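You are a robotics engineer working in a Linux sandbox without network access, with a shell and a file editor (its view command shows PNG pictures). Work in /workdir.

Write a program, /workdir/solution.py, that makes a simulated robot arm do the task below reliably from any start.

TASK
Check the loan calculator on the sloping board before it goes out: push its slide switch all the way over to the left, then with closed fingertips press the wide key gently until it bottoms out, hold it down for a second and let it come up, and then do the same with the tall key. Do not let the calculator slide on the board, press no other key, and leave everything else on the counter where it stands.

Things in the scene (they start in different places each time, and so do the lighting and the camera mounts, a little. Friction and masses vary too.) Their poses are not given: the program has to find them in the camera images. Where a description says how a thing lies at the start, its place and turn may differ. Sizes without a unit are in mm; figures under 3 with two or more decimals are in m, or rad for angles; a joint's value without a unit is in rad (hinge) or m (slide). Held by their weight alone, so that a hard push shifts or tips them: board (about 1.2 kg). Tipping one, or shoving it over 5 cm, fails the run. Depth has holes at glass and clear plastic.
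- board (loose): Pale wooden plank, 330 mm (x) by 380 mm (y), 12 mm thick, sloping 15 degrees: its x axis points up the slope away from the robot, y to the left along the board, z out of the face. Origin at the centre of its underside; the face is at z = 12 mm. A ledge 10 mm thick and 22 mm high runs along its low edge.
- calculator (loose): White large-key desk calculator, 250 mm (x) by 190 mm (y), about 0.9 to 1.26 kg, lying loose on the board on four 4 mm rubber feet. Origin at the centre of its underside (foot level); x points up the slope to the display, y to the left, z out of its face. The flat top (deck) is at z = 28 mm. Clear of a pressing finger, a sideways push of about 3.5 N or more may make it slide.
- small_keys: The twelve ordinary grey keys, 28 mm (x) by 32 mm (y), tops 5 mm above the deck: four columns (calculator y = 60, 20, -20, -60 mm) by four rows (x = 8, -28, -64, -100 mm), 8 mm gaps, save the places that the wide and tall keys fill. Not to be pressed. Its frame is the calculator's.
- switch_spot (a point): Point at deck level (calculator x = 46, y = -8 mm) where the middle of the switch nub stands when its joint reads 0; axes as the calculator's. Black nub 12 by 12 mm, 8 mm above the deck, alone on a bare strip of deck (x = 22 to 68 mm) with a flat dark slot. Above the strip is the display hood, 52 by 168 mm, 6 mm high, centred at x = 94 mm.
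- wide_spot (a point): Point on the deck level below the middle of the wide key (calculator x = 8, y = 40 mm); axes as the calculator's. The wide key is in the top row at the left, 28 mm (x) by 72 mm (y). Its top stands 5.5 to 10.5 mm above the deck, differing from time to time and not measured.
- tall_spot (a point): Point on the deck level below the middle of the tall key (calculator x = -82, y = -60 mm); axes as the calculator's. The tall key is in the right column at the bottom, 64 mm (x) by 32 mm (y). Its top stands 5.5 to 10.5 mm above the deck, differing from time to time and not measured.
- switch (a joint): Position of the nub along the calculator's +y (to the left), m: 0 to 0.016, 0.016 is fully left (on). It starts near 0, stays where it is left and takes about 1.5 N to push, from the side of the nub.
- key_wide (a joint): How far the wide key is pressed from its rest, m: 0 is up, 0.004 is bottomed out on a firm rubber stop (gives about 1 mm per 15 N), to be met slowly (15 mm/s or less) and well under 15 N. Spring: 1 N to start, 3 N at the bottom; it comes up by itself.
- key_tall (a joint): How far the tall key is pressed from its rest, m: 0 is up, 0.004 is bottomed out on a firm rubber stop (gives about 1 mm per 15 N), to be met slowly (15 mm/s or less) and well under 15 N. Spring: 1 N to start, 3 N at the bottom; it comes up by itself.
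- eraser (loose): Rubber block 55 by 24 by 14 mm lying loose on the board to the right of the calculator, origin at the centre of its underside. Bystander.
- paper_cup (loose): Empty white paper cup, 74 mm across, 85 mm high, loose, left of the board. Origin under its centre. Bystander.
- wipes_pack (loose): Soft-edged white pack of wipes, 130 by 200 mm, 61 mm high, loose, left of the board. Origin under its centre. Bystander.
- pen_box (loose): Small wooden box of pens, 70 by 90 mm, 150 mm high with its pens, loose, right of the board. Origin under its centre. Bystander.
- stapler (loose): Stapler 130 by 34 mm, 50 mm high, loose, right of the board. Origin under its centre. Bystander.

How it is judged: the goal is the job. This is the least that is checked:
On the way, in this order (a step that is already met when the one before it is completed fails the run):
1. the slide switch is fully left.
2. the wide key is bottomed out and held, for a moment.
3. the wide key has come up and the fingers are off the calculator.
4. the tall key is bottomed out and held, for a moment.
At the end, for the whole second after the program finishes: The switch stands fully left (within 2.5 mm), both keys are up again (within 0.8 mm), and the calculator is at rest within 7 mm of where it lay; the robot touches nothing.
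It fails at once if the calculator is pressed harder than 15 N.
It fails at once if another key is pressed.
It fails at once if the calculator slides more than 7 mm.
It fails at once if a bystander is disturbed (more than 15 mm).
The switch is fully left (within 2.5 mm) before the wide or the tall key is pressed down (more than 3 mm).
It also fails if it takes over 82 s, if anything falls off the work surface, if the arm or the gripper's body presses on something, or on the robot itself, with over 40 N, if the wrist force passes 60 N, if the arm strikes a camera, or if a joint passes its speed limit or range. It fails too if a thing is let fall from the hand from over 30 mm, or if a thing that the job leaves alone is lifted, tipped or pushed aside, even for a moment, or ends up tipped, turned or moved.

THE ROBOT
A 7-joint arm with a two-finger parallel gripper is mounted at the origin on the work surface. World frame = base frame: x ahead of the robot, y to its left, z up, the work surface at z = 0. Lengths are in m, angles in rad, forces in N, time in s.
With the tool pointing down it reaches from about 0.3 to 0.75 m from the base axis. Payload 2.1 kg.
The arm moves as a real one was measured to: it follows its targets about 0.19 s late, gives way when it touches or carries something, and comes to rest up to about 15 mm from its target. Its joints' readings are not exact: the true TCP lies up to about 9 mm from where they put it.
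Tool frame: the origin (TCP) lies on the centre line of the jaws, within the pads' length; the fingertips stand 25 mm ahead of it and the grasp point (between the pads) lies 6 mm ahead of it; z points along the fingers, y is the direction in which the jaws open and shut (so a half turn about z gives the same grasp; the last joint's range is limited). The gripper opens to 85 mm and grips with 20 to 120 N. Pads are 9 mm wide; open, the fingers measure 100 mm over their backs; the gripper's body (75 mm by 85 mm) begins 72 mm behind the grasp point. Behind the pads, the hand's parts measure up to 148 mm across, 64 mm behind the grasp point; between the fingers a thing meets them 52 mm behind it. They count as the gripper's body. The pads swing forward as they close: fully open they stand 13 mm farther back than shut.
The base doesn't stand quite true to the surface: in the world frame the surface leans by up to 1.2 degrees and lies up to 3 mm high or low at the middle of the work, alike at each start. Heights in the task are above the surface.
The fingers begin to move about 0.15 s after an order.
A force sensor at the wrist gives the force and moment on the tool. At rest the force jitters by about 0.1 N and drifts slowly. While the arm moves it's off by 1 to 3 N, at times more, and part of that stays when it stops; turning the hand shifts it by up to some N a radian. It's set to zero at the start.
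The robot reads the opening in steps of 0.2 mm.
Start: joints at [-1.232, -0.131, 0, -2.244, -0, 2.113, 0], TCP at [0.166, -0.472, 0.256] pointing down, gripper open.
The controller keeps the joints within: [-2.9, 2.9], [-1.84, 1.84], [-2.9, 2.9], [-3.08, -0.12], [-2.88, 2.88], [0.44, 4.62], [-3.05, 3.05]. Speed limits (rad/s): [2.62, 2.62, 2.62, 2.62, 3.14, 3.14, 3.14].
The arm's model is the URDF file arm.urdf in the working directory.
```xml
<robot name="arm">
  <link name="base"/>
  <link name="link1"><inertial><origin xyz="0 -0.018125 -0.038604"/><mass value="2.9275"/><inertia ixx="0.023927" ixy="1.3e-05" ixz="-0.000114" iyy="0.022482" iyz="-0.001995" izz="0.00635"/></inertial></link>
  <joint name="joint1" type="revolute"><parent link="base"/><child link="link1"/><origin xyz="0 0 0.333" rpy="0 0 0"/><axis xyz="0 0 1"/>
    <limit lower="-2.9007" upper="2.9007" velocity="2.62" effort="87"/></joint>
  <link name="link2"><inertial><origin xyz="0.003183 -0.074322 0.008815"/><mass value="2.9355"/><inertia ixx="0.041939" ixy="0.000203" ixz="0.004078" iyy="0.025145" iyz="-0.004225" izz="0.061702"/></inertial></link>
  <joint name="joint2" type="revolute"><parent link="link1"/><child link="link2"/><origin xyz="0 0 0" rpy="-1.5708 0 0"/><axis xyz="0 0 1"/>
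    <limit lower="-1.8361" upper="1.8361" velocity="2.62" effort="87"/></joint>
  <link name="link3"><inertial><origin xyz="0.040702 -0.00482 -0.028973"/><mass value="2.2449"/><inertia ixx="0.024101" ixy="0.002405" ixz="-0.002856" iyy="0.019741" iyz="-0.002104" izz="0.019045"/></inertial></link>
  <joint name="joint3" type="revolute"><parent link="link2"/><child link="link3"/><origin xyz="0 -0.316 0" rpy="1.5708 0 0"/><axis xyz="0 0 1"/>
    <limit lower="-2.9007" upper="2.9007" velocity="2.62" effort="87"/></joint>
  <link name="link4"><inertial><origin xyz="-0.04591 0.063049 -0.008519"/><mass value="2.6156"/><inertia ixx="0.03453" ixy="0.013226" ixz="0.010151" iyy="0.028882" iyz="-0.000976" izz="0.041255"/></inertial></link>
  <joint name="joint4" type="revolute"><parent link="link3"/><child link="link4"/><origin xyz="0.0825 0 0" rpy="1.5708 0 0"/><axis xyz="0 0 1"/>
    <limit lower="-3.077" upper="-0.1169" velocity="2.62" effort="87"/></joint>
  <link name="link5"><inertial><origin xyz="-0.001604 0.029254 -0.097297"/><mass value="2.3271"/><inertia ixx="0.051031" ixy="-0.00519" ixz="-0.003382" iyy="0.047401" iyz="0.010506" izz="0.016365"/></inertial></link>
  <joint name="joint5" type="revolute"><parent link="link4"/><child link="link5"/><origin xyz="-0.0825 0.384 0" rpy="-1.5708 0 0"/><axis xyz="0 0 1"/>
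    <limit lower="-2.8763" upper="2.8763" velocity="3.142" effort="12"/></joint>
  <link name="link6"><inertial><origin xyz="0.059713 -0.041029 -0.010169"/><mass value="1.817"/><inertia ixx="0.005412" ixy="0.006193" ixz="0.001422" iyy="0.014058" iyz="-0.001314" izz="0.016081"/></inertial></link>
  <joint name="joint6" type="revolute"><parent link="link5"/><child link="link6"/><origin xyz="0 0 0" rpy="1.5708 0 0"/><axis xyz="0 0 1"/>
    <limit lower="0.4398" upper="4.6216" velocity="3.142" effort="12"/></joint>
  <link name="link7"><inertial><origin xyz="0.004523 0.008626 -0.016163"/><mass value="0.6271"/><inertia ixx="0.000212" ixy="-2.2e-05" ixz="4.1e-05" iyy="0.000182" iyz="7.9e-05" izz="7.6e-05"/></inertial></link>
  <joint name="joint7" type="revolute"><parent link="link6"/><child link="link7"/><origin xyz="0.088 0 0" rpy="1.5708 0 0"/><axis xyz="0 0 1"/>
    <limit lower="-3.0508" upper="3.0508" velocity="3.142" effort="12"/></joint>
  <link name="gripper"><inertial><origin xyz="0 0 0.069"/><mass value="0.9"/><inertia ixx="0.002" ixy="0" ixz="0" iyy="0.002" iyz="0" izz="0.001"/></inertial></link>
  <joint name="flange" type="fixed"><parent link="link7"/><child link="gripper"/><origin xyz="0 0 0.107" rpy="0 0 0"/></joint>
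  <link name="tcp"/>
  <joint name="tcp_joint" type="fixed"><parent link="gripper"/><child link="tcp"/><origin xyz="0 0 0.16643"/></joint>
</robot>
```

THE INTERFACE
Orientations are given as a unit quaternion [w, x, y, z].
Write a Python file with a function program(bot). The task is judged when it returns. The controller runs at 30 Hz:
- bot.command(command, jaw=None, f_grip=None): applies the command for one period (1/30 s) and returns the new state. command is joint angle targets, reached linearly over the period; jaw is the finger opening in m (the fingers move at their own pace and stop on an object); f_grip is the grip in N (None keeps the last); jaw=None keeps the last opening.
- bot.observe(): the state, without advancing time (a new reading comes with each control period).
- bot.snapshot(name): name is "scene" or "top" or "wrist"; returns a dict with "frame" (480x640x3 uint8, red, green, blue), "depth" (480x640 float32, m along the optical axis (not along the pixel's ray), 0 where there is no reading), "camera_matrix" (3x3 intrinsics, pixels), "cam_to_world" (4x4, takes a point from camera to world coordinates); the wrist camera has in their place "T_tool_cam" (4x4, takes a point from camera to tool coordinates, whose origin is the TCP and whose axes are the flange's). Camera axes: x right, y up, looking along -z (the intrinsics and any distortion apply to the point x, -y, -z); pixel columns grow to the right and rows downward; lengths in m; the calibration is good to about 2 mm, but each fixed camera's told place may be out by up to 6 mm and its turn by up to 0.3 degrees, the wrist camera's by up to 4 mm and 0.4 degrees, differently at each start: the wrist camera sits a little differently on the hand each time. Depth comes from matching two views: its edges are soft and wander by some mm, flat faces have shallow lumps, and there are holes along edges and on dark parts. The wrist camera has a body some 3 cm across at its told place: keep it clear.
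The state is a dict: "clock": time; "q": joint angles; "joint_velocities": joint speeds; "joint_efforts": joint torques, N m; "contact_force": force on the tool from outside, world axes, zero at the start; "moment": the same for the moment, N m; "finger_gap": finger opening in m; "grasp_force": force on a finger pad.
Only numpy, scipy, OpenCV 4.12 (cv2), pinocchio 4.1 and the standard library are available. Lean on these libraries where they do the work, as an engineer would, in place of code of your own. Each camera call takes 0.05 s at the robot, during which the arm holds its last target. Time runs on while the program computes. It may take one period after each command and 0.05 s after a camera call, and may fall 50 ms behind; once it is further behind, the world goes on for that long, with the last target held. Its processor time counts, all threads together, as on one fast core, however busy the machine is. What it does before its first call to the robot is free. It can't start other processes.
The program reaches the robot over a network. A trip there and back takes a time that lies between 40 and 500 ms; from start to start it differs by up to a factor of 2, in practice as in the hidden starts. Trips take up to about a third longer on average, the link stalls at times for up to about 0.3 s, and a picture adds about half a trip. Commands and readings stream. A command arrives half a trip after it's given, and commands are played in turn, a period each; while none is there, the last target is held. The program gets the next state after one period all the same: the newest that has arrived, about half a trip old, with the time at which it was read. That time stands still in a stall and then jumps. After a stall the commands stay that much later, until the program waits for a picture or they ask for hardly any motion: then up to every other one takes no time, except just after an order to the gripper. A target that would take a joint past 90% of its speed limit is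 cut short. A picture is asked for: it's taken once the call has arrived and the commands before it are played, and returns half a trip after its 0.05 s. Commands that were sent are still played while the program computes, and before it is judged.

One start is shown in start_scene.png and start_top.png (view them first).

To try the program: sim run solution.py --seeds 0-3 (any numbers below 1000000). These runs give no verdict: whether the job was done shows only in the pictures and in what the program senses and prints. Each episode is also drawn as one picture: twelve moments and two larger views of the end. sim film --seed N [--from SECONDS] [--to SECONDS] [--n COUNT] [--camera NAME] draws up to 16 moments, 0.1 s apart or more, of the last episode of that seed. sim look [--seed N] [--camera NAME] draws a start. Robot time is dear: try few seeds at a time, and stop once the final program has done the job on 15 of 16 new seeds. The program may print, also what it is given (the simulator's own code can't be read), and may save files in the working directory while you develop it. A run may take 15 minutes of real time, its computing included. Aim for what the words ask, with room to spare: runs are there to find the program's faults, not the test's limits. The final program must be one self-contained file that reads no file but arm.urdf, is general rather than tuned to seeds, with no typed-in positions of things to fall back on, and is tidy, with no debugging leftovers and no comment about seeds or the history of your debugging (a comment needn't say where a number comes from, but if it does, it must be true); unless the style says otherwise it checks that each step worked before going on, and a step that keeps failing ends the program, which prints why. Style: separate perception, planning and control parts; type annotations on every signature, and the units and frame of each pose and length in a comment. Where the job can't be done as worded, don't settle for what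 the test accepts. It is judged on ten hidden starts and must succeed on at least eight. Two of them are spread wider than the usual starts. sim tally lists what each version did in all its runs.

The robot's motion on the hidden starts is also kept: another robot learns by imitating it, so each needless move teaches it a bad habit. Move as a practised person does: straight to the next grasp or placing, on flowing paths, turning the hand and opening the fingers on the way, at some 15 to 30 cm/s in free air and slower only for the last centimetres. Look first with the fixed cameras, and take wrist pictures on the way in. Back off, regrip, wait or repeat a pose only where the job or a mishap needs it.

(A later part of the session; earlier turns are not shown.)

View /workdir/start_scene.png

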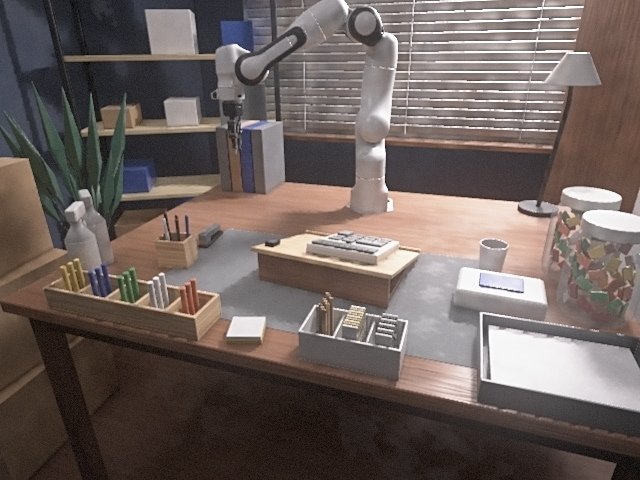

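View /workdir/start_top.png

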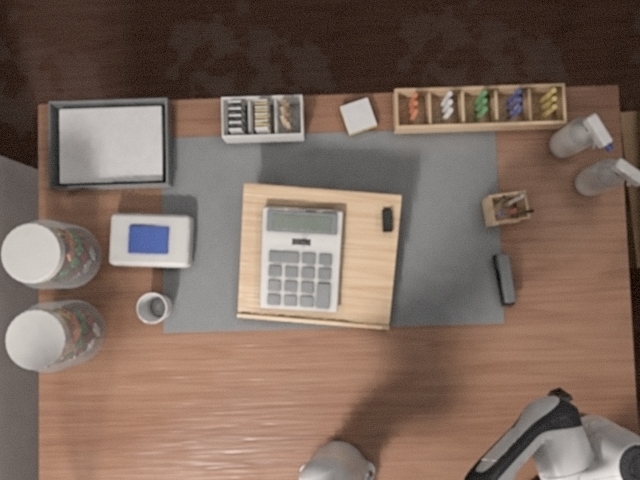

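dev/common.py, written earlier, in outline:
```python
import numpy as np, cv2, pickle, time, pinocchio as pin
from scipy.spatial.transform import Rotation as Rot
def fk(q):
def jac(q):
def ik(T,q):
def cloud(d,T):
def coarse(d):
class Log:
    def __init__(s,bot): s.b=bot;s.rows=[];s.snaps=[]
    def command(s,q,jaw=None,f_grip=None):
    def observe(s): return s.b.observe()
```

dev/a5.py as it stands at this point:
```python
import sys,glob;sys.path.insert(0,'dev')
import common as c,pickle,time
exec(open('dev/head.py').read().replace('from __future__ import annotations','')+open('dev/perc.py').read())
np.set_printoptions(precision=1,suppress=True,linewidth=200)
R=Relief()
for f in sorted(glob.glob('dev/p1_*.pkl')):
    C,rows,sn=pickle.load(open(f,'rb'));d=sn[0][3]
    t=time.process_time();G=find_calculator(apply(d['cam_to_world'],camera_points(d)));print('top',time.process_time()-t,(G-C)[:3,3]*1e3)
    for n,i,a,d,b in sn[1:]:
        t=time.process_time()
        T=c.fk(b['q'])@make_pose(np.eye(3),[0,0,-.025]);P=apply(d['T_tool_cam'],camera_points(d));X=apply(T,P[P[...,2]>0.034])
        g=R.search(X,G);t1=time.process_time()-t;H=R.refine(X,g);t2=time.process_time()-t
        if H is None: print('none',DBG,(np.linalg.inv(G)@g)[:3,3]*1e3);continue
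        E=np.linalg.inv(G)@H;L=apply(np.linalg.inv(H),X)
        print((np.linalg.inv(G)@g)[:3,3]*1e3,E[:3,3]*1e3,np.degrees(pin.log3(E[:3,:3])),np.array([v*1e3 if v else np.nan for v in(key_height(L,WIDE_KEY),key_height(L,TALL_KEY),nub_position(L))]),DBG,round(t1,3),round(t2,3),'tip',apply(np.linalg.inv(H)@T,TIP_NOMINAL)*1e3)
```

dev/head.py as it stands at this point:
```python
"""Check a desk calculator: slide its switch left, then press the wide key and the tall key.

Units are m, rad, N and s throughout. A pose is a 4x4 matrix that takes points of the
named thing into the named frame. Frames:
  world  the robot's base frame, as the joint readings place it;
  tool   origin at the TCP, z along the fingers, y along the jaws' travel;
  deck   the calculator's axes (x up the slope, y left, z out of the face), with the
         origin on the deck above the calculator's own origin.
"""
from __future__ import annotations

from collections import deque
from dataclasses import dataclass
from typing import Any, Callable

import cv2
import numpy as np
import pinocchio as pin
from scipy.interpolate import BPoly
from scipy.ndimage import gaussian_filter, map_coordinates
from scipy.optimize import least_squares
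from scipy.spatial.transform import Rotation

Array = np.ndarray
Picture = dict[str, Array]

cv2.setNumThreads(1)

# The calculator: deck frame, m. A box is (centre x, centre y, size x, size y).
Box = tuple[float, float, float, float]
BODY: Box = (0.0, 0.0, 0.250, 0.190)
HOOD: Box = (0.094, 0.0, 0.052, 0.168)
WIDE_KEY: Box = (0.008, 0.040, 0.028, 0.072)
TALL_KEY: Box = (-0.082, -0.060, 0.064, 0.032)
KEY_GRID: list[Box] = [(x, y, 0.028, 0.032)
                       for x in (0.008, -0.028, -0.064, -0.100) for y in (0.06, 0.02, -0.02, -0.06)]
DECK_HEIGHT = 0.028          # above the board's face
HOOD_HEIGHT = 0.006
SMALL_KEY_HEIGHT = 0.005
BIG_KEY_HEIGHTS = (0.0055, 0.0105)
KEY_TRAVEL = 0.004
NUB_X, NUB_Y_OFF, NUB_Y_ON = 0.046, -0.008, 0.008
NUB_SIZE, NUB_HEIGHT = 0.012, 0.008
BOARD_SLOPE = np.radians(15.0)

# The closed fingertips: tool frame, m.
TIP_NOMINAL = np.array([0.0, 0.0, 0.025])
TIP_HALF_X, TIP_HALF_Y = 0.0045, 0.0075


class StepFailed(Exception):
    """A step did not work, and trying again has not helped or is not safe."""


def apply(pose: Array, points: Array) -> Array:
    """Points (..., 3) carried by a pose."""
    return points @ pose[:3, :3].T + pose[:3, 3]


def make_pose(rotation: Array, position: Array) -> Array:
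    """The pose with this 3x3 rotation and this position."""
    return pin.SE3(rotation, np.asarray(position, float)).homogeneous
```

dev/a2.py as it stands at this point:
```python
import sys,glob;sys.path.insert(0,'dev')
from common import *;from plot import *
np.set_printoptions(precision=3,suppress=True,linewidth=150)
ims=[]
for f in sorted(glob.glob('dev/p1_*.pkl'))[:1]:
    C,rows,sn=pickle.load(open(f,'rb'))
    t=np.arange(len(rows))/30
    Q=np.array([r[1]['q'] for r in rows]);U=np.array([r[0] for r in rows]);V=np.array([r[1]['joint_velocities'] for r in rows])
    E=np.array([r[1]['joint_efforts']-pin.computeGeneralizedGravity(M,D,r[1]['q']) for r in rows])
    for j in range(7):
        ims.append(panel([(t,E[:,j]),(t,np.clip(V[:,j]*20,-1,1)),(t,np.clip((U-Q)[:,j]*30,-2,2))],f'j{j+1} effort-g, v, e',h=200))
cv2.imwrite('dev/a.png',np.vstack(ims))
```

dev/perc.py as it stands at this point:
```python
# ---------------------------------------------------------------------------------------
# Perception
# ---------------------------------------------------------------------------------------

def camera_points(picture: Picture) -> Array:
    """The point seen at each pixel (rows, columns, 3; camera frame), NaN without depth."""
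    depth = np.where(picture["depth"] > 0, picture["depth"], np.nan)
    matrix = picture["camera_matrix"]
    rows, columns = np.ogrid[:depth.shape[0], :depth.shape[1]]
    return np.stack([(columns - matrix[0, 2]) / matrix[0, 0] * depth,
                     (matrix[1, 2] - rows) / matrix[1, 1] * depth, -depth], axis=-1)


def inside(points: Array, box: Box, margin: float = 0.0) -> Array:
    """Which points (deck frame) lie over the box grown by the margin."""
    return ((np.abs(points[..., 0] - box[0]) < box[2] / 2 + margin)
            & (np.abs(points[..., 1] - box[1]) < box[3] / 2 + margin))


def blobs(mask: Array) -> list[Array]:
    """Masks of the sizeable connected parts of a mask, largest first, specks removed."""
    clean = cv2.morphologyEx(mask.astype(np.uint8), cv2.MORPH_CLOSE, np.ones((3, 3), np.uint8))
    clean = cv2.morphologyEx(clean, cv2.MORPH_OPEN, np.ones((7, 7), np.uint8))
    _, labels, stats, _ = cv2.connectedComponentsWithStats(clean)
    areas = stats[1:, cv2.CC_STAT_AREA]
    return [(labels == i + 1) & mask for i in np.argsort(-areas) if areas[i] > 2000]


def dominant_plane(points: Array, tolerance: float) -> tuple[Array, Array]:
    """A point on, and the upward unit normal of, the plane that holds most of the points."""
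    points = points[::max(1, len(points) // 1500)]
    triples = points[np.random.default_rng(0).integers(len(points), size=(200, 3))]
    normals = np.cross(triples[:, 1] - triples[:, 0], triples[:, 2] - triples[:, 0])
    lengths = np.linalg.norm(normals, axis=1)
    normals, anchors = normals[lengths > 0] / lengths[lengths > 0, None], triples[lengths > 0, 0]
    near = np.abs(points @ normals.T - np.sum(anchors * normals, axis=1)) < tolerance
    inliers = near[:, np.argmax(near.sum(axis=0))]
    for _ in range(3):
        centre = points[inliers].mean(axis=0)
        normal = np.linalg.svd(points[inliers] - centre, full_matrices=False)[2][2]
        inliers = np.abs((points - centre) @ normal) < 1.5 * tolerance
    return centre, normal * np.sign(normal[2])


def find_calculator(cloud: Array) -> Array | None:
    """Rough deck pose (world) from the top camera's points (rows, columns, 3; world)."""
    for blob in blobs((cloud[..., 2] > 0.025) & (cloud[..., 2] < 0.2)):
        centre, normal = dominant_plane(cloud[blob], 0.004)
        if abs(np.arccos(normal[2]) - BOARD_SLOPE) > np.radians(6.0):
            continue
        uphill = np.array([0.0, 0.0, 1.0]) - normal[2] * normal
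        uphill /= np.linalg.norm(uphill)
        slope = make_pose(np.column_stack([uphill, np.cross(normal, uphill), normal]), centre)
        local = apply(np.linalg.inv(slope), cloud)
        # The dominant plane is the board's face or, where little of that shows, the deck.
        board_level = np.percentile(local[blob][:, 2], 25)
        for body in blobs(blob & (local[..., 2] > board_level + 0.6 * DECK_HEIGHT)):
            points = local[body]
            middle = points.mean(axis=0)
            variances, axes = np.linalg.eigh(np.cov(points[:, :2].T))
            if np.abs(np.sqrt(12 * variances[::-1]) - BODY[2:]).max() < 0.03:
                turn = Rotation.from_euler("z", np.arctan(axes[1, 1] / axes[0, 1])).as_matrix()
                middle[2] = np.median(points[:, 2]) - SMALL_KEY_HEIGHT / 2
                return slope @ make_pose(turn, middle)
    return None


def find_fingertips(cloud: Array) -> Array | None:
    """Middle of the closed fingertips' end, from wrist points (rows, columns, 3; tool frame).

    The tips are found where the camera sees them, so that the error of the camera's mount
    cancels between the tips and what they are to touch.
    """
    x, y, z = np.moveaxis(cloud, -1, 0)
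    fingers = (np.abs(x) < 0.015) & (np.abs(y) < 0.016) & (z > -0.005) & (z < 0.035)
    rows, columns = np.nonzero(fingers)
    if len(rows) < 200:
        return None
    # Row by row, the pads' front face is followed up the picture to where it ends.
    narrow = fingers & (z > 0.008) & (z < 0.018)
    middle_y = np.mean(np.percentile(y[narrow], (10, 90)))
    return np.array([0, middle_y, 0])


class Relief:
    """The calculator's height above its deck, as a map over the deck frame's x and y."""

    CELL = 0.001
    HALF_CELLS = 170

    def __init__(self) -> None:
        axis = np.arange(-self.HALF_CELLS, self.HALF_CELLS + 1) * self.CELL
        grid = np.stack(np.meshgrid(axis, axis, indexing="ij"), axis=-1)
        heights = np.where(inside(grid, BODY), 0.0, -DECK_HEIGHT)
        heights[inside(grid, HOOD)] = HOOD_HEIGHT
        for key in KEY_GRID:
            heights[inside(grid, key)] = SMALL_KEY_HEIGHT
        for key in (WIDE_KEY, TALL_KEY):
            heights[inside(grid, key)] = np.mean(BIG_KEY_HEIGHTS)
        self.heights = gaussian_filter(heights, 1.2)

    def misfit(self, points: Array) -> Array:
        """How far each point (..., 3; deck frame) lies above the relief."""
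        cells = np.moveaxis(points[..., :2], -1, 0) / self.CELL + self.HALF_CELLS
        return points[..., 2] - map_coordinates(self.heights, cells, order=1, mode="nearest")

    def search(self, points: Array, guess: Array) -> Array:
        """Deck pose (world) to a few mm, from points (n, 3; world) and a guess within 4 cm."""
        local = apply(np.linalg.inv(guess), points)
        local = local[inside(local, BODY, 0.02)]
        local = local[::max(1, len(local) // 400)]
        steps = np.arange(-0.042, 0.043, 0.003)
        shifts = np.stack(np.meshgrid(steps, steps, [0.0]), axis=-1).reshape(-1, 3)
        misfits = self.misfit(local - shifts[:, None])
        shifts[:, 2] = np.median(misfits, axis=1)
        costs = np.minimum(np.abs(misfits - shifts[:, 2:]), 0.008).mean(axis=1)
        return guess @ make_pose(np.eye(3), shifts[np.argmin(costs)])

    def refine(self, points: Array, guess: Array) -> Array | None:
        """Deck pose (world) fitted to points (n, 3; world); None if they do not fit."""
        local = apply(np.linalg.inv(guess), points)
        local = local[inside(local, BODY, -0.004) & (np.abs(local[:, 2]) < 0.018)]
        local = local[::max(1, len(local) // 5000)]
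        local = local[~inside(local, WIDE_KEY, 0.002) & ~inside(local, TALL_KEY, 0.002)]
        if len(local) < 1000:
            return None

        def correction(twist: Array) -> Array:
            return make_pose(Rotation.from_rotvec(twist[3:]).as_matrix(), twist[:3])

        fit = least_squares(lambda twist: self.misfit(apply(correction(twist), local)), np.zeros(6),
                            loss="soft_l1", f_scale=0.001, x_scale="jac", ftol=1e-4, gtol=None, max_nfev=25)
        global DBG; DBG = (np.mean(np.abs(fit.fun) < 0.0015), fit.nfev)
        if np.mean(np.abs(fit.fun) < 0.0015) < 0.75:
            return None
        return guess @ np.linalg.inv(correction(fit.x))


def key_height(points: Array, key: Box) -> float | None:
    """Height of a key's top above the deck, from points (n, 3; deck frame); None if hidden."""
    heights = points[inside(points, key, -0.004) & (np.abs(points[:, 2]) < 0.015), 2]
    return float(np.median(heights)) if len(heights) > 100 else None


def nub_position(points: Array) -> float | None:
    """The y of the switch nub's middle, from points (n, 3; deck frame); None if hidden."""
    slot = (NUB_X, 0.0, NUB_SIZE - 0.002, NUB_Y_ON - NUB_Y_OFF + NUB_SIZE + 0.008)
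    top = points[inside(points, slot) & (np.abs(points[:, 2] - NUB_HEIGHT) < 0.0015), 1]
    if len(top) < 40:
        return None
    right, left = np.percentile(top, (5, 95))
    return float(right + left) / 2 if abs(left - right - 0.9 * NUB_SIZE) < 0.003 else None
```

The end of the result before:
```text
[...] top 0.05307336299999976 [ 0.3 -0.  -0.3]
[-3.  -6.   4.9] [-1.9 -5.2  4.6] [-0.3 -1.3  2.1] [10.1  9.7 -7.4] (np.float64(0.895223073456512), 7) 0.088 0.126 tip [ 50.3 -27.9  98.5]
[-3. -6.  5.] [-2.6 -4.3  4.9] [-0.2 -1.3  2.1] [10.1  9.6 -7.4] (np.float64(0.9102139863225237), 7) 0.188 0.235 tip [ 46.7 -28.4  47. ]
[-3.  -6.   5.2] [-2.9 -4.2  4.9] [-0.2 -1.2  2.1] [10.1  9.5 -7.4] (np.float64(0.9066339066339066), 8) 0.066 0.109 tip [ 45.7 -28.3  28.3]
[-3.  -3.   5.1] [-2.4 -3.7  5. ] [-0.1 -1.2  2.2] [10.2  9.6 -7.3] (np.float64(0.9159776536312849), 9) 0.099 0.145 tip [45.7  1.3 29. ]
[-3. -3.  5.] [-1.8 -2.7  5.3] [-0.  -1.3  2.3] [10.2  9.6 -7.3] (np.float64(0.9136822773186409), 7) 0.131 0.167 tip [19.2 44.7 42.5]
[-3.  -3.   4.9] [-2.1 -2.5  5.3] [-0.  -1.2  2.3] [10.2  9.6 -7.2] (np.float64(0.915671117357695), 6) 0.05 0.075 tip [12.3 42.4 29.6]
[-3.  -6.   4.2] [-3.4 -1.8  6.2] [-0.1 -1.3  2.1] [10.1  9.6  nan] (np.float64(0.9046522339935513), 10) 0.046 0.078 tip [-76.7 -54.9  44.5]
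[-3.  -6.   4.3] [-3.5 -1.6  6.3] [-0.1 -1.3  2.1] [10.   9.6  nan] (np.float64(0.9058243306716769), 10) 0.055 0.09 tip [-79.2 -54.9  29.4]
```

```bash
cd /workdir; cat > dev/a6.py <<'E'
import sys,glob;sys.path.insert(0,'dev')
import common as c,pickle,time
exec(open('dev/head.py').read().replace('from __future__ import annotations','')+open('dev/perc.py').read())
np.set_printoptions(precision=2,suppress=True,linewidth=200)
for f in sorted(glob.glob('dev/p1_*.pkl')):
    C,rows,sn=pickle.load(open(f,'rb'))
    for n,i,a,d,b in sn[1:]:
        P=apply(d['T_tool_cam'],camera_points(d))*1e3;x,y,z=np.moveaxis(P,-1,0);cam=d['T_tool_cam'][:3,3]*1e3
        fing=(abs(x)<15)&(abs(y)<16)&(z>-10)&(z<35)
        # slopes of rays
        K=d['camera_matrix'];v,u=np.mgrid[:480,:640];r=np.stack([(u-K[0,2])/K[0,0],(K[1,2]-v)/K[1,1],-np.ones_like(u)],-1)@d['T_tool_cam'][:3,:3].T
        nar=fing&(z>8)&(z<18);my=np.mean(np.percentile(y[nar],(10,90)))
        gro=fing&(abs(y-my)<2)&(z>0)&(z<15);xf=np.median(x[gro])
        hit=cam+r*((xf-cam[0])/r[...,0])[...,None]
        band=(abs(hit[...,1]-my)<5)&(hit[...,2]>12)&(hit[...,2]<36)
        zz=hit[...,2][band];fg=(z[band]-zz)<2; hole=np.isnan(z[band]);fg2=(z[band]-zz)<8
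        s=np.sort(zz)
        g=d['frame'].astype(float);gr=np.linalg.norm(np.gradient(g,axis=0),axis=2);c0=int(np.median(u[band]));prof=gr[285:320,c0-10:c0+10].mean(1);k=np.argmax(prof[:24]);w=prof[k-1:k+2];kk=285+k+(w[0]-w[2])/(2*(w[0]-2*w[1]+w[2]))
        # y by silhouette
        b2=(abs(hit[...,1]-my)<12)&(hit[...,2]>s[fg.sum()]-5)&(hit[...,2]<s[fg.sum()]-1)&(z-hit[...,2]<4)
        sh=fing&(z>-10)&(z<-5)&(abs(y-my)<16)
        print(np.array([xf,my,hit[...,1][b2].mean(),np.ptp(np.percentile(hit[...,1][b2],(5,95)))/.9,s[fg.sum()],s[fg2.sum()],s[fg2.sum()+hole.sum()//2],s[fg2.sum()+hole.sum()],np.interp(kk,np.arange(280,330),hit[280:330,c0,2]),kk]))
    print()
E
OMP_NUM_THREADS=1 python dev/a6.py
```

```text
[ -3.31   3.21   3.08  12.73  18.88  19.95  21.01  21.03  23.38 299.85]
[ -3.08   2.93   3.29  13.04  20.54  21.62  21.62  21.63  23.62 300.19]
[ -3.36   2.16   3.43  12.79  19.8   20.89  20.89  20.9   25.29 298.04]
[ -3.15   2.98   2.99  13.63  20.37  21.45  21.45  22.52  34.49 290.78]
[ -3.26   3.01   3.46  12.95  20.07  21.15  21.16  22.22  21.62 301.57]
[ -3.12   2.56   3.36  12.82  21.5   22.6   22.6   22.6   21.89 301.66]
[ -3.13   3.55   3.47  12.64  20.4   21.49  21.49  21.49  22.48 301.1 ]
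[ -3.03   2.7    3.47  13.05  20.66  21.76  21.77  21.77  22.48 301.34]

[ -1.64   0.15  -0.1   13.58  21.07  22.13  23.19  23.21  23.44 303.78]
[ -1.58   0.11  -0.26  13.44  22.27  23.34  23.35  23.36  23.81 303.57]
[ -1.6    1.14  -0.09  13.49  22.24  23.32  24.39  24.4   23.69 303.66]
[ -1.62   0.81  -0.13  13.25  22.17  23.25  23.26  23.26  26.29 301.25]
[ -1.57   0.68  -0.35  13.55  21.23  22.3   23.36  23.37  33.29 295.34]
[ -1.4    0.26  -0.37  14.04  22.74  23.83  23.83  23.84  24.05 303.79]
[ -1.69   0.19  -0.18  13.8   20.94  22.01  22.01  23.06  23.16 303.92]
[ -1.36   0.78  -0.24  13.63  23.91  25.    25.01  25.01  24.13 303.81]
```

```bash
cd /workdir; cat > dev/a7.py <<'E'
import sys,glob;sys.path.insert(0,'dev')
from common import *
from scipy.signal import savgol_filter
np.set_printoptions(precision=3,suppress=True,linewidth=170)
Kq=np.array([40,30,50,25,35,25,10.]);Kx=np.array([400,400,400,15,15,15.])
def Jf(q):
    J=jac(q);J[:3]-=pin.skew((-0.16643-0.025)*fk(q)[:3,2])@J[3:];return J
data=[]
for f in sorted(glob.glob('dev/p1_*.pkl')):
    C,rows,sn=pickle.load(open(f,'rb'))
    idx=[s[1] for s in sn]
    for a,b in zip(idx[:-1],idx[1:]):
        r=rows[a:b];t=np.array([x[1]['clock'] for x in r]);U=np.array([x[0] for x in r]);Q=np.array([x[1]['q'] for x in r]);V=np.array([x[1]['joint_velocities'] for x in r])
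        E=np.array([x[1]['joint_efforts']-pin.computeGeneralizedGravity(M,D,x[1]['q']) for x in r])
        data.append((f,t,U,Q,V,E,[Jf(q) for q in Q]))
for f in sorted(set(d[0] for d in data)):
  best=[]
  for dl in np.arange(0.1,0.35,0.01):
    A=[];B=[]
    for g,t,U,Q,V,E,Js in data[:]:
        if g!=f: continue
        tc=np.arange(len(t))/30;t0=np.median(t-tc)
        for i in range(10,len(t),2):
            u=np.array([np.interp(t[i]-t0-dl,tc,U[:,j]) for j in range(7)]);J=Js[i];K=np.diag(Kq)+J.T@(Kx[:,None]*J);v=V[i]
            A.append(np.c_[-np.diag(v),-J[:3].T@J[:3]@v,-J[3:].T@J[3:]@v,np.eye(7)]);B.append(E[i]-K@(u-Q[i]))
    A=np.vstack(A);B=np.concatenate(B);x=np.linalg.lstsq(A,B,rcond=None)[0];best.append(((A@x-B).std(),dl,x))
  print(*min(best,key=lambda b:b[0]))
# friction, armature
for j in range(7):
    A=[];B=[]
    for g,t,U,Q,V,E,Js in data:
        Ac=savgol_filter(V,7,2,deriv=1,delta=1/30,axis=0)
        for i in range(len(t)):
            if abs(V[i,j])>0.006:
                tau=(pin.rnea(M,D,Q[i],V[i],Ac[i]).copy()-pin.computeGeneralizedGravity(M,D,Q[i]))[j]
                A.append([V[i,j]>0,V[i,j]<0,V[i,j],Ac[i,j]]);B.append(E[i,j]-tau)
    A=np.array(A,float);x=np.linalg.lstsq(A,B,rcond=None)[0];print(j+1,x,A[:,:2].sum(0),(A@x-B).std())
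E
OMP_NUM_THREADS=1 python dev/a7.py
```

```text
0.03267484191763092 0.21999999999999995 [ 6.123  7.628  2.655  5.69   4.189  2.198  1.369 39.618  2.087 -0.135  0.097 -0.127 -0.021 -0.004 -0.042 -0.085]
0.03032278248500698 0.22999999999999995 [ 6.073  7.619  3.044  5.73   3.987  2.153  1.344 38.782  2.107 -0.129  0.087 -0.128 -0.018 -0.008 -0.041 -0.085]
1 [ 0.718 -0.707  0.167  0.145] [440.  58.] 0.06298607563741168
2 [ 1.219 -0.697  0.23   0.223] [416. 113.] 0.07564735117968388
3 [ 0.143 -0.885  0.648 -0.366] [83. 59.] 0.0960157268944359
4 [ 0.056 -1.476  0.144  0.176] [ 31. 382.] 0.0525703676862332
5 [ 0.968 -0.764  0.14   0.076] [239. 111.] 0.008599658776671685
6 [ 0.516 -0.     0.078  0.053] [636.   0.] 0.013594795151773151
7 [ 0.345 -0.357 -0.008  0.039] [264. 269.] 0.014078257590638552
```

```bash
cd /workdir; python - <<'E'
head=open('dev/head.py').read(); perc=open('dev/perc.py').read()
a=perc.index('def find_fingertips'); b=perc.index('class Relief')
perc=perc[:a]+'''def find_fingertips(cloud: Array, camera: Array) -> Array | None:
    """Middle of the closed fingertips' end, from the wrist camera's points (rows, columns, 3)
    and its position; all in the tool frame.

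    The tips are taken to be where the camera sees them, so that the error of the camera's
    mount cancels between the tips and what they are to touch.
    """
    x, y, z = np.moveaxis(cloud, -1, 0)
    pads = (np.abs(x) < 0.015) & (np.abs(y) < 0.016) & (z > 0.008) & (z < 0.018)
    if pads.sum() < 100:
        return None
    rough_y = np.percentile(y[pads], (10, 90)).mean()
    face_x = np.median(x[pads & (np.abs(y - rough_y) < 0.002)])
    # Depth is soft at edges, so the outline is read where the rays meet the pads' side face.
    on_face = camera + (cloud - camera) * ((face_x - camera[0]) / (x - camera[0]))[..., None]
    across, along = on_face[..., 1], on_face[..., 2]
    solid = (z - along < 0.008) & (np.abs(across - rough_y) < 0.012) & (along < 0.036)
    ends = np.where(solid & (np.abs(across - rough_y) < 0.005), along, 0.0).max(axis=0)
    ends = ends[ends > 0.014]
    if len(ends) < 10:
        return None
    end_z = trim_mean(ends, 0.2)
    middle_y = across[solid & (along > end_z - 0.006) & (along < end_z - 0.001)].mean()
    tip = np.array([face_x + TIP_HALF_X, middle_y, end_z + TIP_OUTLINE_SHORTFALL])
    return tip if np.linalg.norm(tip - TIP_NOMINAL) < 0.010 else None


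'''+perc[b:]
perc=perc.replace("        global DBG; DBG = (np.mean(np.abs(fit.fun) < 0.0015), fit.nfev)\n","")
a=perc.index('def nub_position')
perc=perc[:a]+'''def nub_position(points: Array) -> float | None:
    """The y of the switch nub's middle, from points (n, 3; deck frame); None if hidden.

    It is read from the nub's left edge, which a finger on its right leaves in view.
    """
    slot = (NUB_X, 0.0, NUB_SIZE - 0.003, NUB_Y_ON - NUB_Y_OFF + NUB_SIZE + 0.012)
    strip = points[inside(points, slot)]
    top = strip[np.abs(strip[:, 2] - NUB_HEIGHT) < 0.002]
    bare = strip[np.abs(strip[:, 2]) < 0.002]
    if len(top) < 30:
        return None
    edge = np.percentile(top[:, 1], 97)
    beyond = np.count_nonzero((bare[:, 1] > edge) & (bare[:, 1] < edge + 0.005))
    return float(edge + NUB_OUTLINE_SHORTFALL - NUB_SIZE / 2) if beyond > 15 else None


@dataclass
class Sighting:
    """What one wrist picture shows of the calculator."""
    deck: Array                          # pose of the deck frame, world
    tip: Array | None                    # fingertips, tool frame, m
    nub_y: float | None                  # deck frame, m
    key_heights: dict[Box, float | None]  # tops of the wide and tall keys above the deck, m


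def read_wrist_picture(picture: Picture, tool: Array, relief: Relief, guess: Array,
                       guess_is_rough: bool) -> Sighting | None:
    """Measure the calculator, given the tool's pose and a guess of the deck's (both world)."""
    cloud = apply(picture["T_tool_cam"], camera_points(picture))
    reach = cloud[..., 2]
    hand = cv2.dilate((reach < TIP_NOMINAL[2] - 0.005).astype(np.uint8), np.ones((9, 9), np.uint8))
    points = apply(tool, cloud[np.isfinite(reach) & (hand == 0)])
    deck = relief.refine(points, relief.search(points, guess) if guess_is_rough else guess)
    if deck is None:
        return None
    local = apply(np.linalg.inv(deck), points)
    tip = find_fingertips(cloud, picture["T_tool_cam"][:3, 3]) if guess_is_rough else None
    return Sighting(deck, tip, nub_position(local),
                    {key: key_height(local, key) for key in (WIDE_KEY, TALL_KEY)})


'''
head=head.replace("from collections import deque\n","").replace("import gaussian_filter, map","import gaussian_filter, gaussian_filter1d, map").replace("import Rotation\n","import Rotation, Slerp\nfrom scipy.stats import trim_mean\n").replace("from typing import Any, Callable","from typing import Any")
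head=head.replace("TIP_HALF_X, TIP_HALF_Y = 0.0045, 0.0075\n","""TIP_HALF_X, TIP_HALF_Y = 0.0045, 0.0075

# How far inside the true edge an outline in the wrist camera's depth picture lies, m.
TIP_OUTLINE_SHORTFALL = 0.0012
NUB_OUTLINE_SHORTFALL = 0.0004

PERIOD = 1 / 30
""")
rest='''# ---------------------------------------------------------------------------------------
# Planning
# ---------------------------------------------------------------------------------------

ACCELERATION = 0.6           # m/s^2, along a route
TRAVEL_SPEED, HOP_SPEED, NEAR_SPEED = 0.28, 0.18, 0.05      # m/s
SLIDE_SPEED, SEAT_SPEED, PRESS_SPEED = 0.016, 0.006, 0.010  # m/s
LOOK_POINT = np.array([0.040, -0.028, 0.060])               # deck frame, m
PARK_POINT = np.array([-0.020, -0.050, 0.120])              # deck frame, m
PUSH_HEIGHT = 0.004          # of the fingertips above the deck while they push the nub, m
NUB_TO_TIP = NUB_SIZE / 2 + TIP_HALF_Y                      # between their middles in touch, m
UP = np.array([0.0, 0.0, 1.0])
LEFT = np.array([0.0, 1.0, 0.0])

# A Bezier curve's control points after its start (m), and the top speed along it (m/s).
Leg = tuple[list[Array], float]


@dataclass
class Route:
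    """What the fingertips do in each control period; all in the world frame."""
    positions: Array         # (n, 3), m
    rotations: Array         # (n, 3, 3), of the tool
    forces: Array            # (n, 3), exerted by the fingertips, N


def timed_path(start: Array, legs: list[Leg]) -> Array:
    """Positions (n, 3; m, frame of the input) a period apart, flowing from rest to rest."""
    points, limits = [start[None]], [np.zeros(1)]
    for controls, speed in legs:
        curve = BPoly(np.array([points[-1][-1], *controls])[:, None], [0, 1])
        points.append(curve(np.linspace(0, 1, 101)[1:]))
        limits.append(np.full(100, speed))
    path, speeds = np.vstack(points), np.concatenate(limits)
    speeds[-1] = 0.0
    steps = np.linalg.norm(np.diff(path, axis=0), axis=1)
    gain = 2 * ACCELERATION * np.concatenate([[0.0], np.cumsum(steps)])
    from_behind = gain + np.minimum.accumulate(speeds ** 2 - gain)
    from_ahead = np.minimum.accumulate((speeds ** 2 + gain)[::-1])[::-1] - gain
    speeds = np.sqrt(np.maximum(np.minimum(from_behind, from_ahead), 1e-8))
    times = np.concatenate([[0.0], np.cumsum(2 * steps / (speeds[:-1] + speeds[1:]))])
    ticks = np.arange(-3 * PERIOD, times[-1] + 5 * PERIOD, PERIOD)
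    sampled = np.column_stack([np.interp(ticks, times, coordinate) for coordinate in path.T])
    return gaussian_filter1d(sampled, 1.6, axis=0, mode="nearest", radius=4)


def make_route(tip: Array, deck: Array, legs: list[Leg]) -> Route:
    """Free route from the tips' pose along legs in the deck frame, turning the hand square
    to the deck on the way. Both poses are in the world frame."""
    path = timed_path(apply(np.linalg.inv(deck), tip[:3, 3]), legs)
    covered = np.cumsum(np.linalg.norm(np.diff(path, axis=0, prepend=path[:1]), axis=1))
    facing = deck[:3, :3] @ np.diag([1.0, -1.0, -1.0])
    turn = Slerp([0, 1], Rotation.from_matrix([tip[:3, :3], facing]))
    return Route(apply(deck, path), turn(covered / covered[-1]).as_matrix(), np.zeros_like(path))


def legs_to_look(start: Array) -> list[Leg]:
    """From the start (deck frame) across at height, then down to the look point."""
    above = LOOK_POINT + 0.09 * UP
    return [([(start + above) / 2, above, LOOK_POINT], TRAVEL_SPEED)]


def legs_to_push(start: Array, nub_y: float) -> list[Leg]:
    """From the start (deck frame) down on the right of the nub, and with it to the left."""
    beside = np.array([NUB_X, nub_y - NUB_TO_TIP - 0.006, PUSH_HEIGHT])
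    end = np.array([NUB_X, NUB_Y_ON - NUB_TO_TIP, PUSH_HEIGHT])
    middle = beside + (start[2] / 2 + 0.005) * UP
    return [([middle, beside + 0.012 * UP], HOP_SPEED),
            ([beside + 0.004 * UP], NEAR_SPEED),
            ([beside, beside + 0.004 * LEFT], SLIDE_SPEED * 1.5),
            ([end - 0.002 * LEFT], SLIDE_SPEED),
            ([end], SEAT_SPEED)]


def legs_to_lift(start: Array, sideways: float) -> list[Leg]:
    """From a contact (deck frame) up clear of the keys and nub, shifting in y on the way."""
    clear = np.array([start[0], start[1] + sideways, 0.016])
    return [([clear], NEAR_SPEED * 1.5)]


def legs_to_press(start: Array, key: Box, height: float) -> list[Leg]:
    """From a clear start (deck frame) in an arc to a key of this height, and down its travel."""
    top = np.array([key[0], key[1], height])
    return [([start + 0.025 * UP, top + 0.035 * UP, top + 0.012 * UP], HOP_SPEED),
            ([top + 0.004 * UP], NEAR_SPEED),
            ([top - KEY_TRAVEL * UP], PRESS_SPEED)]


def legs_to_park(start: Array) -> list[Leg]:
    """From a clear start (deck frame) up to where the camera sees both keys and the switch."""
    return [([start + 0.05 * UP, PARK_POINT], HOP_SPEED)]


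# ---------------------------------------------------------------------------------------
# Control
# ---------------------------------------------------------------------------------------

class ArmModel:
    """The arm's kinematics, and the impedance and friction fitted to its logged motion."""

    JOINT_STIFFNESS = np.array([40.0, 30.0, 50.0, 25.0, 35.0, 25.0, 10.0])      # N m/rad
    JOINT_DAMPING = np.array([6.0, 7.7, 4.0, 5.8, 4.2, 2.25, 1.35])             # N m s/rad
    FLANGE_STIFFNESS = np.array([400.0] * 3 + [15.0] * 3)                       # N/m, N m/rad
    FLANGE_DAMPING = np.array([39.0] * 3 + [2.1] * 3)                           # N s/m, N m s/rad
    ROTOR_INERTIA = np.array([0.15, 0.2, 0.15, 0.17, 0.07, 0.05, 0.04])         # kg m^2
    FRICTION_FORWARD = np.array([0.85, 1.13, 0.28, 0.08, 0.97, 0.56, 0.43])     # N m
    FRICTION_BACKWARD = np.array([-0.58, -0.79, -0.76, -1.455, -0.76, -0.2, -0.27])
    STEERED = [0, 1, 3, 4, 5, 6]         # the third joint, being redundant, is kept still

    def __init__(self) -> None:
        self.model = pin.buildModelFromUrdf("arm.urdf")
        self.data = self.model.createData()
        self.tcp, self.flange = self.model.getFrameId("tcp"), self.model.getFrameId("gripper")
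        self.model.gravity = pin.Motion.Zero()       # the robot carries its own weight
        self.tip = TIP_NOMINAL                       # tool frame, m

    def tool_pose(self, q: Array) -> Array:
        """Pose of the tool frame (world)."""
        pin.framesForwardKinematics(self.model, self.data, q)
        return self.data.oMf[self.tcp].homogeneous

    def tip_pose(self, q: Array) -> Array:
        """Pose of the fingertips, with the tool's axes (world)."""
        tool = self.tool_pose(q)
        return make_pose(tool[:3, :3], apply(tool, self.tip))

    def tip_jacobian(self, q: Array) -> Array:
        """Jacobian (6, 7) of the fingertips, world axes."""
        jacobian = pin.computeFrameJacobian(self.model, self.data, q, self.tcp, pin.LOCAL_WORLD_ALIGNED)
        jacobian[:3] -= pin.skew(self.tool_pose(q)[:3, :3] @ self.tip) @ jacobian[3:]
        return jacobian

    def solve(self, position: Array, rotation: Array, q: Array) -> Array:
        """Joint angles near q that put the fingertips at this position and rotation (world)."""
        q = q.copy()
        for _ in range(10):
            pose = self.tip_pose(q)
            error = np.concatenate([position - pose[:3, 3], pin.log3(rotation @ pose[:3, :3].T)])
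            if np.linalg.norm(error) < 1e-6:
                if np.all((q > self.model.lowerPositionLimit + 0.08) & (q < self.model.upperPositionLimit - 0.08)):
                    return q
                break
            q[self.STEERED] += np.linalg.solve(self.tip_jacobian(q)[:, self.STEERED], error)
        raise StepFailed("the calculator is out of the arm's reach")

    def target(self, q: Array, speed: Array, acceleration: Array, friction: Array, force: Array) -> Array:
        """The joint target that leads the soft arm through this state, against this joint
        friction (N m) and with the fingertips exerting this force (world, N)."""
        flange = pin.computeFrameJacobian(self.model, self.data, q, self.flange, pin.LOCAL_WORLD_ALIGNED)
        stiffness = np.diag(self.JOINT_STIFFNESS) + flange.T * self.FLANGE_STIFFNESS @ flange
        damping = np.diag(self.JOINT_DAMPING) + flange.T * self.FLANGE_DAMPING @ flange
        inertial = pin.rnea(self.model, self.data, q, speed, acceleration) + self.ROTOR_INERTIA * acceleration
        torque = inertial + damping @ speed + friction + self.tip_jacobian(q)[:3].T @ force
        return q + np.linalg.solve(stiffness, torque)


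@dataclass
class Reading:
    """One state of the robot."""
    clock: float             # s
    tip: Array               # fingertips, world, m
    force: Array             # on the tool, world, N


class Arm:
    """Leads the closed fingertips along routes and keeps what the robot reports."""

    FORCE_LIMIT = 11.0       # N; more than this is no part of the job
    REVERSAL = 0.0005        # rad of planned motion over which a joint's friction turns round

    def __init__(self, bot: Any, model: ArmModel) -> None:
        self.bot, self.model = bot, model
        self.state: dict[str, Any] = bot.observe()
        self.q: Array = self.state["q"].copy()       # planned joint angles
        self.force = np.zeros(3)                     # planned force of the fingertips, world
        self.friction = (model.FRICTION_FORWARD + model.FRICTION_BACKWARD) / 2
        self.force_bias = np.zeros(3)                # what the sensor reads in free air, world
        self.guarded = True
        self.readings: list[Reading] = []

    def planned_tip(self) -> Array:
        """Pose of the fingertips (world) at the end of what has been sent."""
        return self.model.tip_pose(self.q)

    def send(self, speed: Array, acceleration: Array) -> None:
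        """Command one period at the planned joint angles and force."""
        target = self.model.target(self.q, speed, acceleration, self.friction, self.force)
        self.state = self.bot.command(target, jaw=0.0)
        self.readings.append(Reading(self.state["clock"], self.model.tip_pose(self.state["q"])[:3, 3],
                                     self.state["contact_force"]))
        load = np.linalg.norm(np.median([r.force for r in self.readings[-3:]], axis=0) - self.force_bias)
        if self.guarded and load > self.FORCE_LIMIT:
            raise StepFailed(f"the fingers met an unexpected force of {load:.1f} N")

    def follow(self, route: Route) -> None:
        """Run a route; a force that is still being exerted fades out as it begins."""
        joints = [self.q]
        for position, rotation in zip(route.positions, route.rotations):
            joints.append(self.model.solve(position, rotation, joints[-1]))
        speeds = np.gradient([*joints, joints[-1]], PERIOD, axis=0)
        accelerations = np.gradient(speeds, PERIOD, axis=0)
        fading = self.force
        for i, force in enumerate(route.forces, start=1):
            sliding = np.where(speeds[i] > 0, self.model.FRICTION_FORWARD, self.model.FRICTION_BACKWARD)
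            share = np.minimum(np.abs(speeds[i]) * PERIOD / self.REVERSAL, 0.45)
            self.friction = self.friction + share * (sliding - self.friction)
            self.q, self.force = joints[i], force + max(0.0, 1 - i / 7) * fading
            self.send(speeds[i], accelerations[i])

    def lean(self, extra: Array, rate: float) -> None:
        """Add to the force of the fingertips (world, N) at this rate (N/s)."""
        count = int(np.ceil(np.linalg.norm(extra) / rate / PERIOD))
        for _ in range(count):
            self.force = self.force + extra / count
            self.hold()

    def hold(self, periods: int = 1) -> None:
        """Keep the planned pose and force."""
        for _ in range(periods):
            self.send(np.zeros(7), np.zeros(7))

    def wrist_picture(self) -> tuple[Picture, Array]:
        """A wrist picture with the arm at rest, and the tool's pose (world) in it."""
        self.hold(2)
        picture = self.bot.snapshot("wrist")
        self.state = self.bot.observe()
        for _ in range(30):              # the newest state may date from before the stop
            if np.abs(self.state["joint_velocities"]).max() < 0.015:
                break
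            self.hold()
        return picture, self.model.tool_pose(self.state["q"])


# ---------------------------------------------------------------------------------------
# The job
# ---------------------------------------------------------------------------------------

ATTEMPTS = 3
SWITCH_FORCE = 1.5           # N, to move the nub
SEAT_FORCE = 0.6             # N on top of that at the end stop: well short of sliding
SWITCH_TOLERANCE = 0.0008    # m short of fully left at which the nub is pushed again
PRESS_FORCE = 6.0            # N on a key, whose spring takes 3 N at the bottom
BOTTOMED_FORCE = 4.3         # N, felt, beyond which only the key's stop can be pushing back
PRESS_RATE = 7.0             # N/s
HOLD_TIME = 1.0              # s


class CalculatorCheck:
    """The steps of the job, each checked before the next."""

    def __init__(self, arm: Arm, relief: Relief, deck: Array) -> None:
        self.arm, self.relief = arm, relief
        self.deck = deck                 # latest estimate of the deck's pose, world
        self.nub_y = NUB_Y_OFF           # deck frame, m
        self.key_heights = dict.fromkeys((WIDE_KEY, TALL_KEY), float(np.mean(BIG_KEY_HEIGHTS)))

    def here(self) -> Array:
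        """Planned position of the fingertips, deck frame."""
        return apply(np.linalg.inv(self.deck), self.arm.planned_tip()[:3, 3])

    def route(self, legs: list[Leg]) -> Route:
        """Free route from the planned pose along legs in the deck frame."""
        return make_route(self.arm.planned_tip(), self.deck, legs)

    def look(self, first: bool = False) -> Sighting:
        """Measure the calculator with the wrist camera, and the first time the fingertips too."""
        for _ in range(ATTEMPTS):
            picture, tool = self.arm.wrist_picture()
            seen = read_wrist_picture(picture, tool, self.relief, self.deck, first)
            if seen is not None and (seen.tip is not None or not first):
                self.deck = seen.deck
                return seen
        raise StepFailed("the wrist camera cannot make out the calculator and the fingertips")

    def approach(self) -> None:
        """Close the fingers on the way to the switch, and measure everything from above it."""
        self.arm.follow(self.route(legs_to_look(self.here())))
        if self.arm.state["finger_gap"] > 0.002:
            raise StepFailed("the fingers did not close")
        seen = self.look(first=True)
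        self.arm.model.tip = seen.tip
        self.arm.force_bias = self.arm.state["contact_force"]
        self.key_heights.update({key: h for key, h in seen.key_heights.items() if h is not None})
        if seen.nub_y is not None:
            self.nub_y = min(seen.nub_y, NUB_Y_OFF + 0.004)

    def slide_switch(self) -> None:
        """Push the nub to its left stop, and see that it is there before letting go."""
        left = self.deck[:3, 1]
        route = self.route(legs_to_push(self.here(), self.nub_y))
        local = apply(np.linalg.inv(self.deck), route.positions)
        past_touch = np.where(local[:, 2] < NUB_HEIGHT, local[:, 1] + NUB_TO_TIP - self.nub_y, -1.0)
        route.forces = np.outer(np.interp(past_touch, (0.0, 0.003), (0.0, SWITCH_FORCE)), left)
        self.arm.follow(route)
        extra = SEAT_FORCE
        for _ in range(ATTEMPTS + 1):
            self.arm.lean(extra * left, 3.0)
            nub_y = self.look().nub_y
            if nub_y is None:
                raise StepFailed("the switch's nub is not to be seen beside the fingers")
            short = NUB_Y_ON - nub_y
            if short < SWITCH_TOLERANCE:
                print(f"switch fully left ({1e3 * (nub_y - NUB_Y_OFF):.1f} mm)")
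                return
            extra = min(0.3 + 600 * short, 1.5)
        raise StepFailed(f"the switch stays {1e3 * short:.1f} mm short of fully left")

    def press_key(self, name: str, key: Box, back_off: float) -> None:
        """Leave the last contact, backing off in y (m); bottom a key out and hold it there."""
        arm, normal, height = self.arm, self.deck[:3, 2], self.key_heights[key]
        lift = legs_to_lift(self.here(), back_off)
        first = len(arm.readings)
        arm.follow(self.route(lift + legs_to_press(lift[-1][0][-1], key, height)))
        arm.lean(-PRESS_FORCE * normal, PRESS_RATE)

        local = apply(np.linalg.inv(self.deck), np.array([r.tip for r in arm.readings[first:]]))
        coming_down = inside(local, key) & (local[:, 2] > height + 0.001) & (local[:, 2] < height + 0.010)
        if coming_down.any():
            arm.force_bias = np.median([r.force for r, free in zip(arm.readings[first:], coming_down) if free], axis=0)
        for _ in range(ATTEMPTS):
            force = self.hold_down()
            if force > BOTTOMED_FORCE:
                travel = height - apply(np.linalg.inv(self.deck), arm.readings[-1].tip)[2]
                if abs(travel - KEY_TRAVEL) > 0.0035:
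                    raise StepFailed(f"the {name} key stopped after {1e3 * travel:.1f} mm")
                print(f"{name} key held down with {force:.1f} N, {1e3 * travel:.1f} mm deep")
                return
            arm.lean(-min(PRESS_FORCE - force, 3.0) * normal, PRESS_RATE)
        raise StepFailed(f"the {name} key does not bottom out: only {force:.1f} N pushes back")

    def hold_down(self) -> float:
        """Keep pressing until the key has been felt at its stop for the hold time, or it is
        clear that it will not get there; the force that pushes back, N."""
        arm = self.arm
        began, bottomed = arm.state["clock"], None
        while True:
            arm.hold()
            now = arm.state["clock"]
            force = float((np.mean([r.force for r in arm.readings[-4:]], axis=0) - arm.force_bias) @ self.deck[:3, 2])
            if force <= BOTTOMED_FORCE:
                bottomed = None
                if now - began > 0.9:
                    return force
            elif bottomed is None:
                bottomed = now
            elif now - bottomed >= HOLD_TIME:
                return force

    def finish(self) -> None:
        """Lift away and see that the switch is left, the keys are up and nothing has slid."""
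        before = self.deck
        lift = legs_to_lift(self.here(), 0.0)
        self.arm.follow(self.route(lift + legs_to_park(lift[-1][0][-1])))
        seen = self.look()
        print("FINAL", seen.nub_y, seen.key_heights.values(), self.key_heights.values(), (np.linalg.inv(before) @ seen.deck)[:3, 3])

    def withdraw(self) -> None:
        """After a failure, take the fingers straight up off the calculator."""
        self.arm.guarded = False
        tip = self.arm.planned_tip()
        path = timed_path(tip[:3, 3], [([tip[:3, 3] + 0.05 * self.deck[:3, 2]], HOP_SPEED)])
        self.arm.follow(Route(path, np.tile(tip[:3, :3], (len(path), 1, 1)), np.zeros_like(path)))


def survey(bot: Any) -> Array:
    """Rough pose of the deck (world) from the top camera."""
    for _ in range(ATTEMPTS):
        picture = bot.snapshot("top")
        deck = find_calculator(apply(picture["cam_to_world"], camera_points(picture)))
        if deck is not None:
            return deck
    raise StepFailed("the top camera shows no calculator on a sloping board")


def program(bot: Any) -> None:
    """Do the job, or stop with the fingers clear and say why."""
    model, relief = ArmModel(), Relief()
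    check = None
    try:
        deck = survey(bot)
        check = CalculatorCheck(Arm(bot, model), relief, deck)
        check.approach()
        check.slide_switch()
        check.press_key("wide", WIDE_KEY, back_off=-0.003)
        check.press_key("tall", TALL_KEY, back_off=0.0)
        check.finish()
    except StepFailed as failure:
        print(f"stopped: {failure}")
        if check is not None:
            check.withdraw()
'''
open('solution.py','w').write(head+perc+rest)
E
cat > dev/wrap.py <<'E'


# ---- development logging ----
import pickle, time as _t
_program = program
_LOG = dict(rows=[], snaps=[], looks=[])
class _Bot:
    def __init__(s,b): s.b=b
    def command(s,q,jaw=None,f_grip=None): return s.b.command(q,jaw,f_grip)
    def observe(s): return s.b.observe()
    def snapshot(s,n):
        d=s.b.snapshot(n); _LOG['snaps'].append((n,len(_LOG['rows']),d,s.b.observe())); return d
_send=Arm.send
def _s(self,v,a):
    u=self.model.target(self.q,v,a,self.friction,self.force)
    try: _send(self,v,a)
    finally: _LOG['rows'].append((u,self.state,self.q,self.force,self.model.tip))
Arm.send=_s
_rw=read_wrist_picture
def read_wrist_picture(p,tool,*a):
    r=_rw(p,tool,*a); _LOG['looks'].append((len(_LOG['rows']),tool,None if r is None else dict(vars(r)))); return r
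def program(bot):
    try: _program(_Bot(bot))
    finally:
        n=f"dev/log/{_t.time():.3f}.pkl"; print(n); pickle.dump(_LOG,open(n,'wb'))
E
mkdir -p dev/log; cat > dev/run.sh <<'E'
cd /workdir; cat solution.py dev/wrap.py > dev/logged.py; sim run dev/logged.py --seeds $1
E
cat > dev/t1.py <<'E'
import sys,glob,pickle,time;sys.path.insert(0,'.')
from solution import *
np.set_printoptions(precision=1,suppress=True,linewidth=200)
m=ArmModel();R=Relief()
for f in sorted(glob.glob('dev/p1_*.pkl')):
    C,rows,sn=pickle.load(open(f,'rb'))
    for n,i,a,d,b in sn[1:5]:
        t=time.process_time();s=read_wrist_picture(d,m.tool_pose(b['q']),R,C,True);print(s.tip*1e3,s.nub_y,s.key_heights.values(),time.process_time()-t)
class B:
    def __init__(s):s.q=sn[0][2]['q'];s.n=0;s.U=[]
    def observe(s):return dict(q=s.q,clock=s.n/30,contact_force=np.zeros(3))
    def command(s,q,jaw):s.U.append(q);s.n+=1;return s.observe()
b=B();c=CalculatorCheck(Arm(b,m),R,C)
r=c.route(legs_to_look(c.here()));c.arm.follow(r);print(len(r.positions),r.positions[::8]*1e3,np.abs(np.diff(b.U,axis=0)).max(0)*30)
r=c.route(legs_to_push(c.here(),-.008));c.arm.follow(r);print(len(r.positions),apply(np.linalg.inv(C),r.positions[::4])*1e3)
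E
OMP_NUM_THREADS=1 python dev/t1.py
```

```text
[ 1.2  3.  21. ] -0.007414393523393825 dict_values([0.005765614355164719, 0.008109109827608943]) 0.6976681690000004
[ 1.4  3.4 22. ] -0.007090206768942847 dict_values([0.005872044228421417, 0.008013818261511506]) 0.20730071900000002
[ 1.1  3.4 21.1] None dict_values([0.005848806740472355, 0.007913646033931403]) 0.19821208199999996
[ 1.2  3.1 22.2] -0.007538596412177141 dict_values([0.00587749876806852, 0.007900866423273367]) 0.21999044099999976
[ 2.9 -0.3 23. ] -0.007517355866595497 dict_values([0.01012575053089939, 0.009721075285769171]) 0.30684552499999995
[ 3.  -0.2 23.9] -0.007616011170715267 dict_values([0.010152748975980785, 0.00958950678752958]) 0.18565531800000024
[ 2.9  0.  24.1] -0.007549192939155964 dict_values([0.010139133330938806, 0.009552089019499332]) 0.21216787999999998
[ 2.9 -0.1 23.9] -0.007588014252138244 dict_values([0.010181964588295959, 0.0095680023071604]) 0.1969958260000002
89 [[ 166.8 -471.9  232.2]
 [ 173.  -464.1  232.4]
 [ 202.3 -427.2  233.5]
 [ 248.1 -369.7  234.8]
 [ 294.7 -311.3  235.5]
 [ 341.4 -253.1  235.1]
 [ 388.5 -195.2  232.9]
 [ 436.  -137.9  227.5]
 [ 484.   -81.9  216.2]
 [ 529.5  -33.6  191.3]
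 [ 549.4  -18.6  162.5]
 [ 550.9  -18.3  157.9]] [0.7 0.6 0.1 0.5 0.6 0.5 0.6]
76 [[ 40.  -28.   60. ]
 [ 40.3 -28.   59. ]
 [ 42.2 -27.8  51.1]
 [ 44.9 -27.6  34.2]
 [ 45.9 -27.5  19.2]
 [ 46.  -27.5  11.4]
 [ 46.  -27.2   6.7]
 [ 46.  -25.3   4.5]
 [ 46.  -22.7   4. ]
 [ 46.  -20.5   4. ]
 [ 46.  -18.4   4. ]
 [ 46.  -16.2   4. ]
 [ 46.  -14.1   4. ]
 [ 46.  -12.    4. ]
 [ 46.   -9.8   4. ]
 [ 46.   -7.9   4. ]
 [ 46.   -6.8   4. ]
 [ 46.   -6.    4. ]
 [ 46.   -5.5   4. ]]
```

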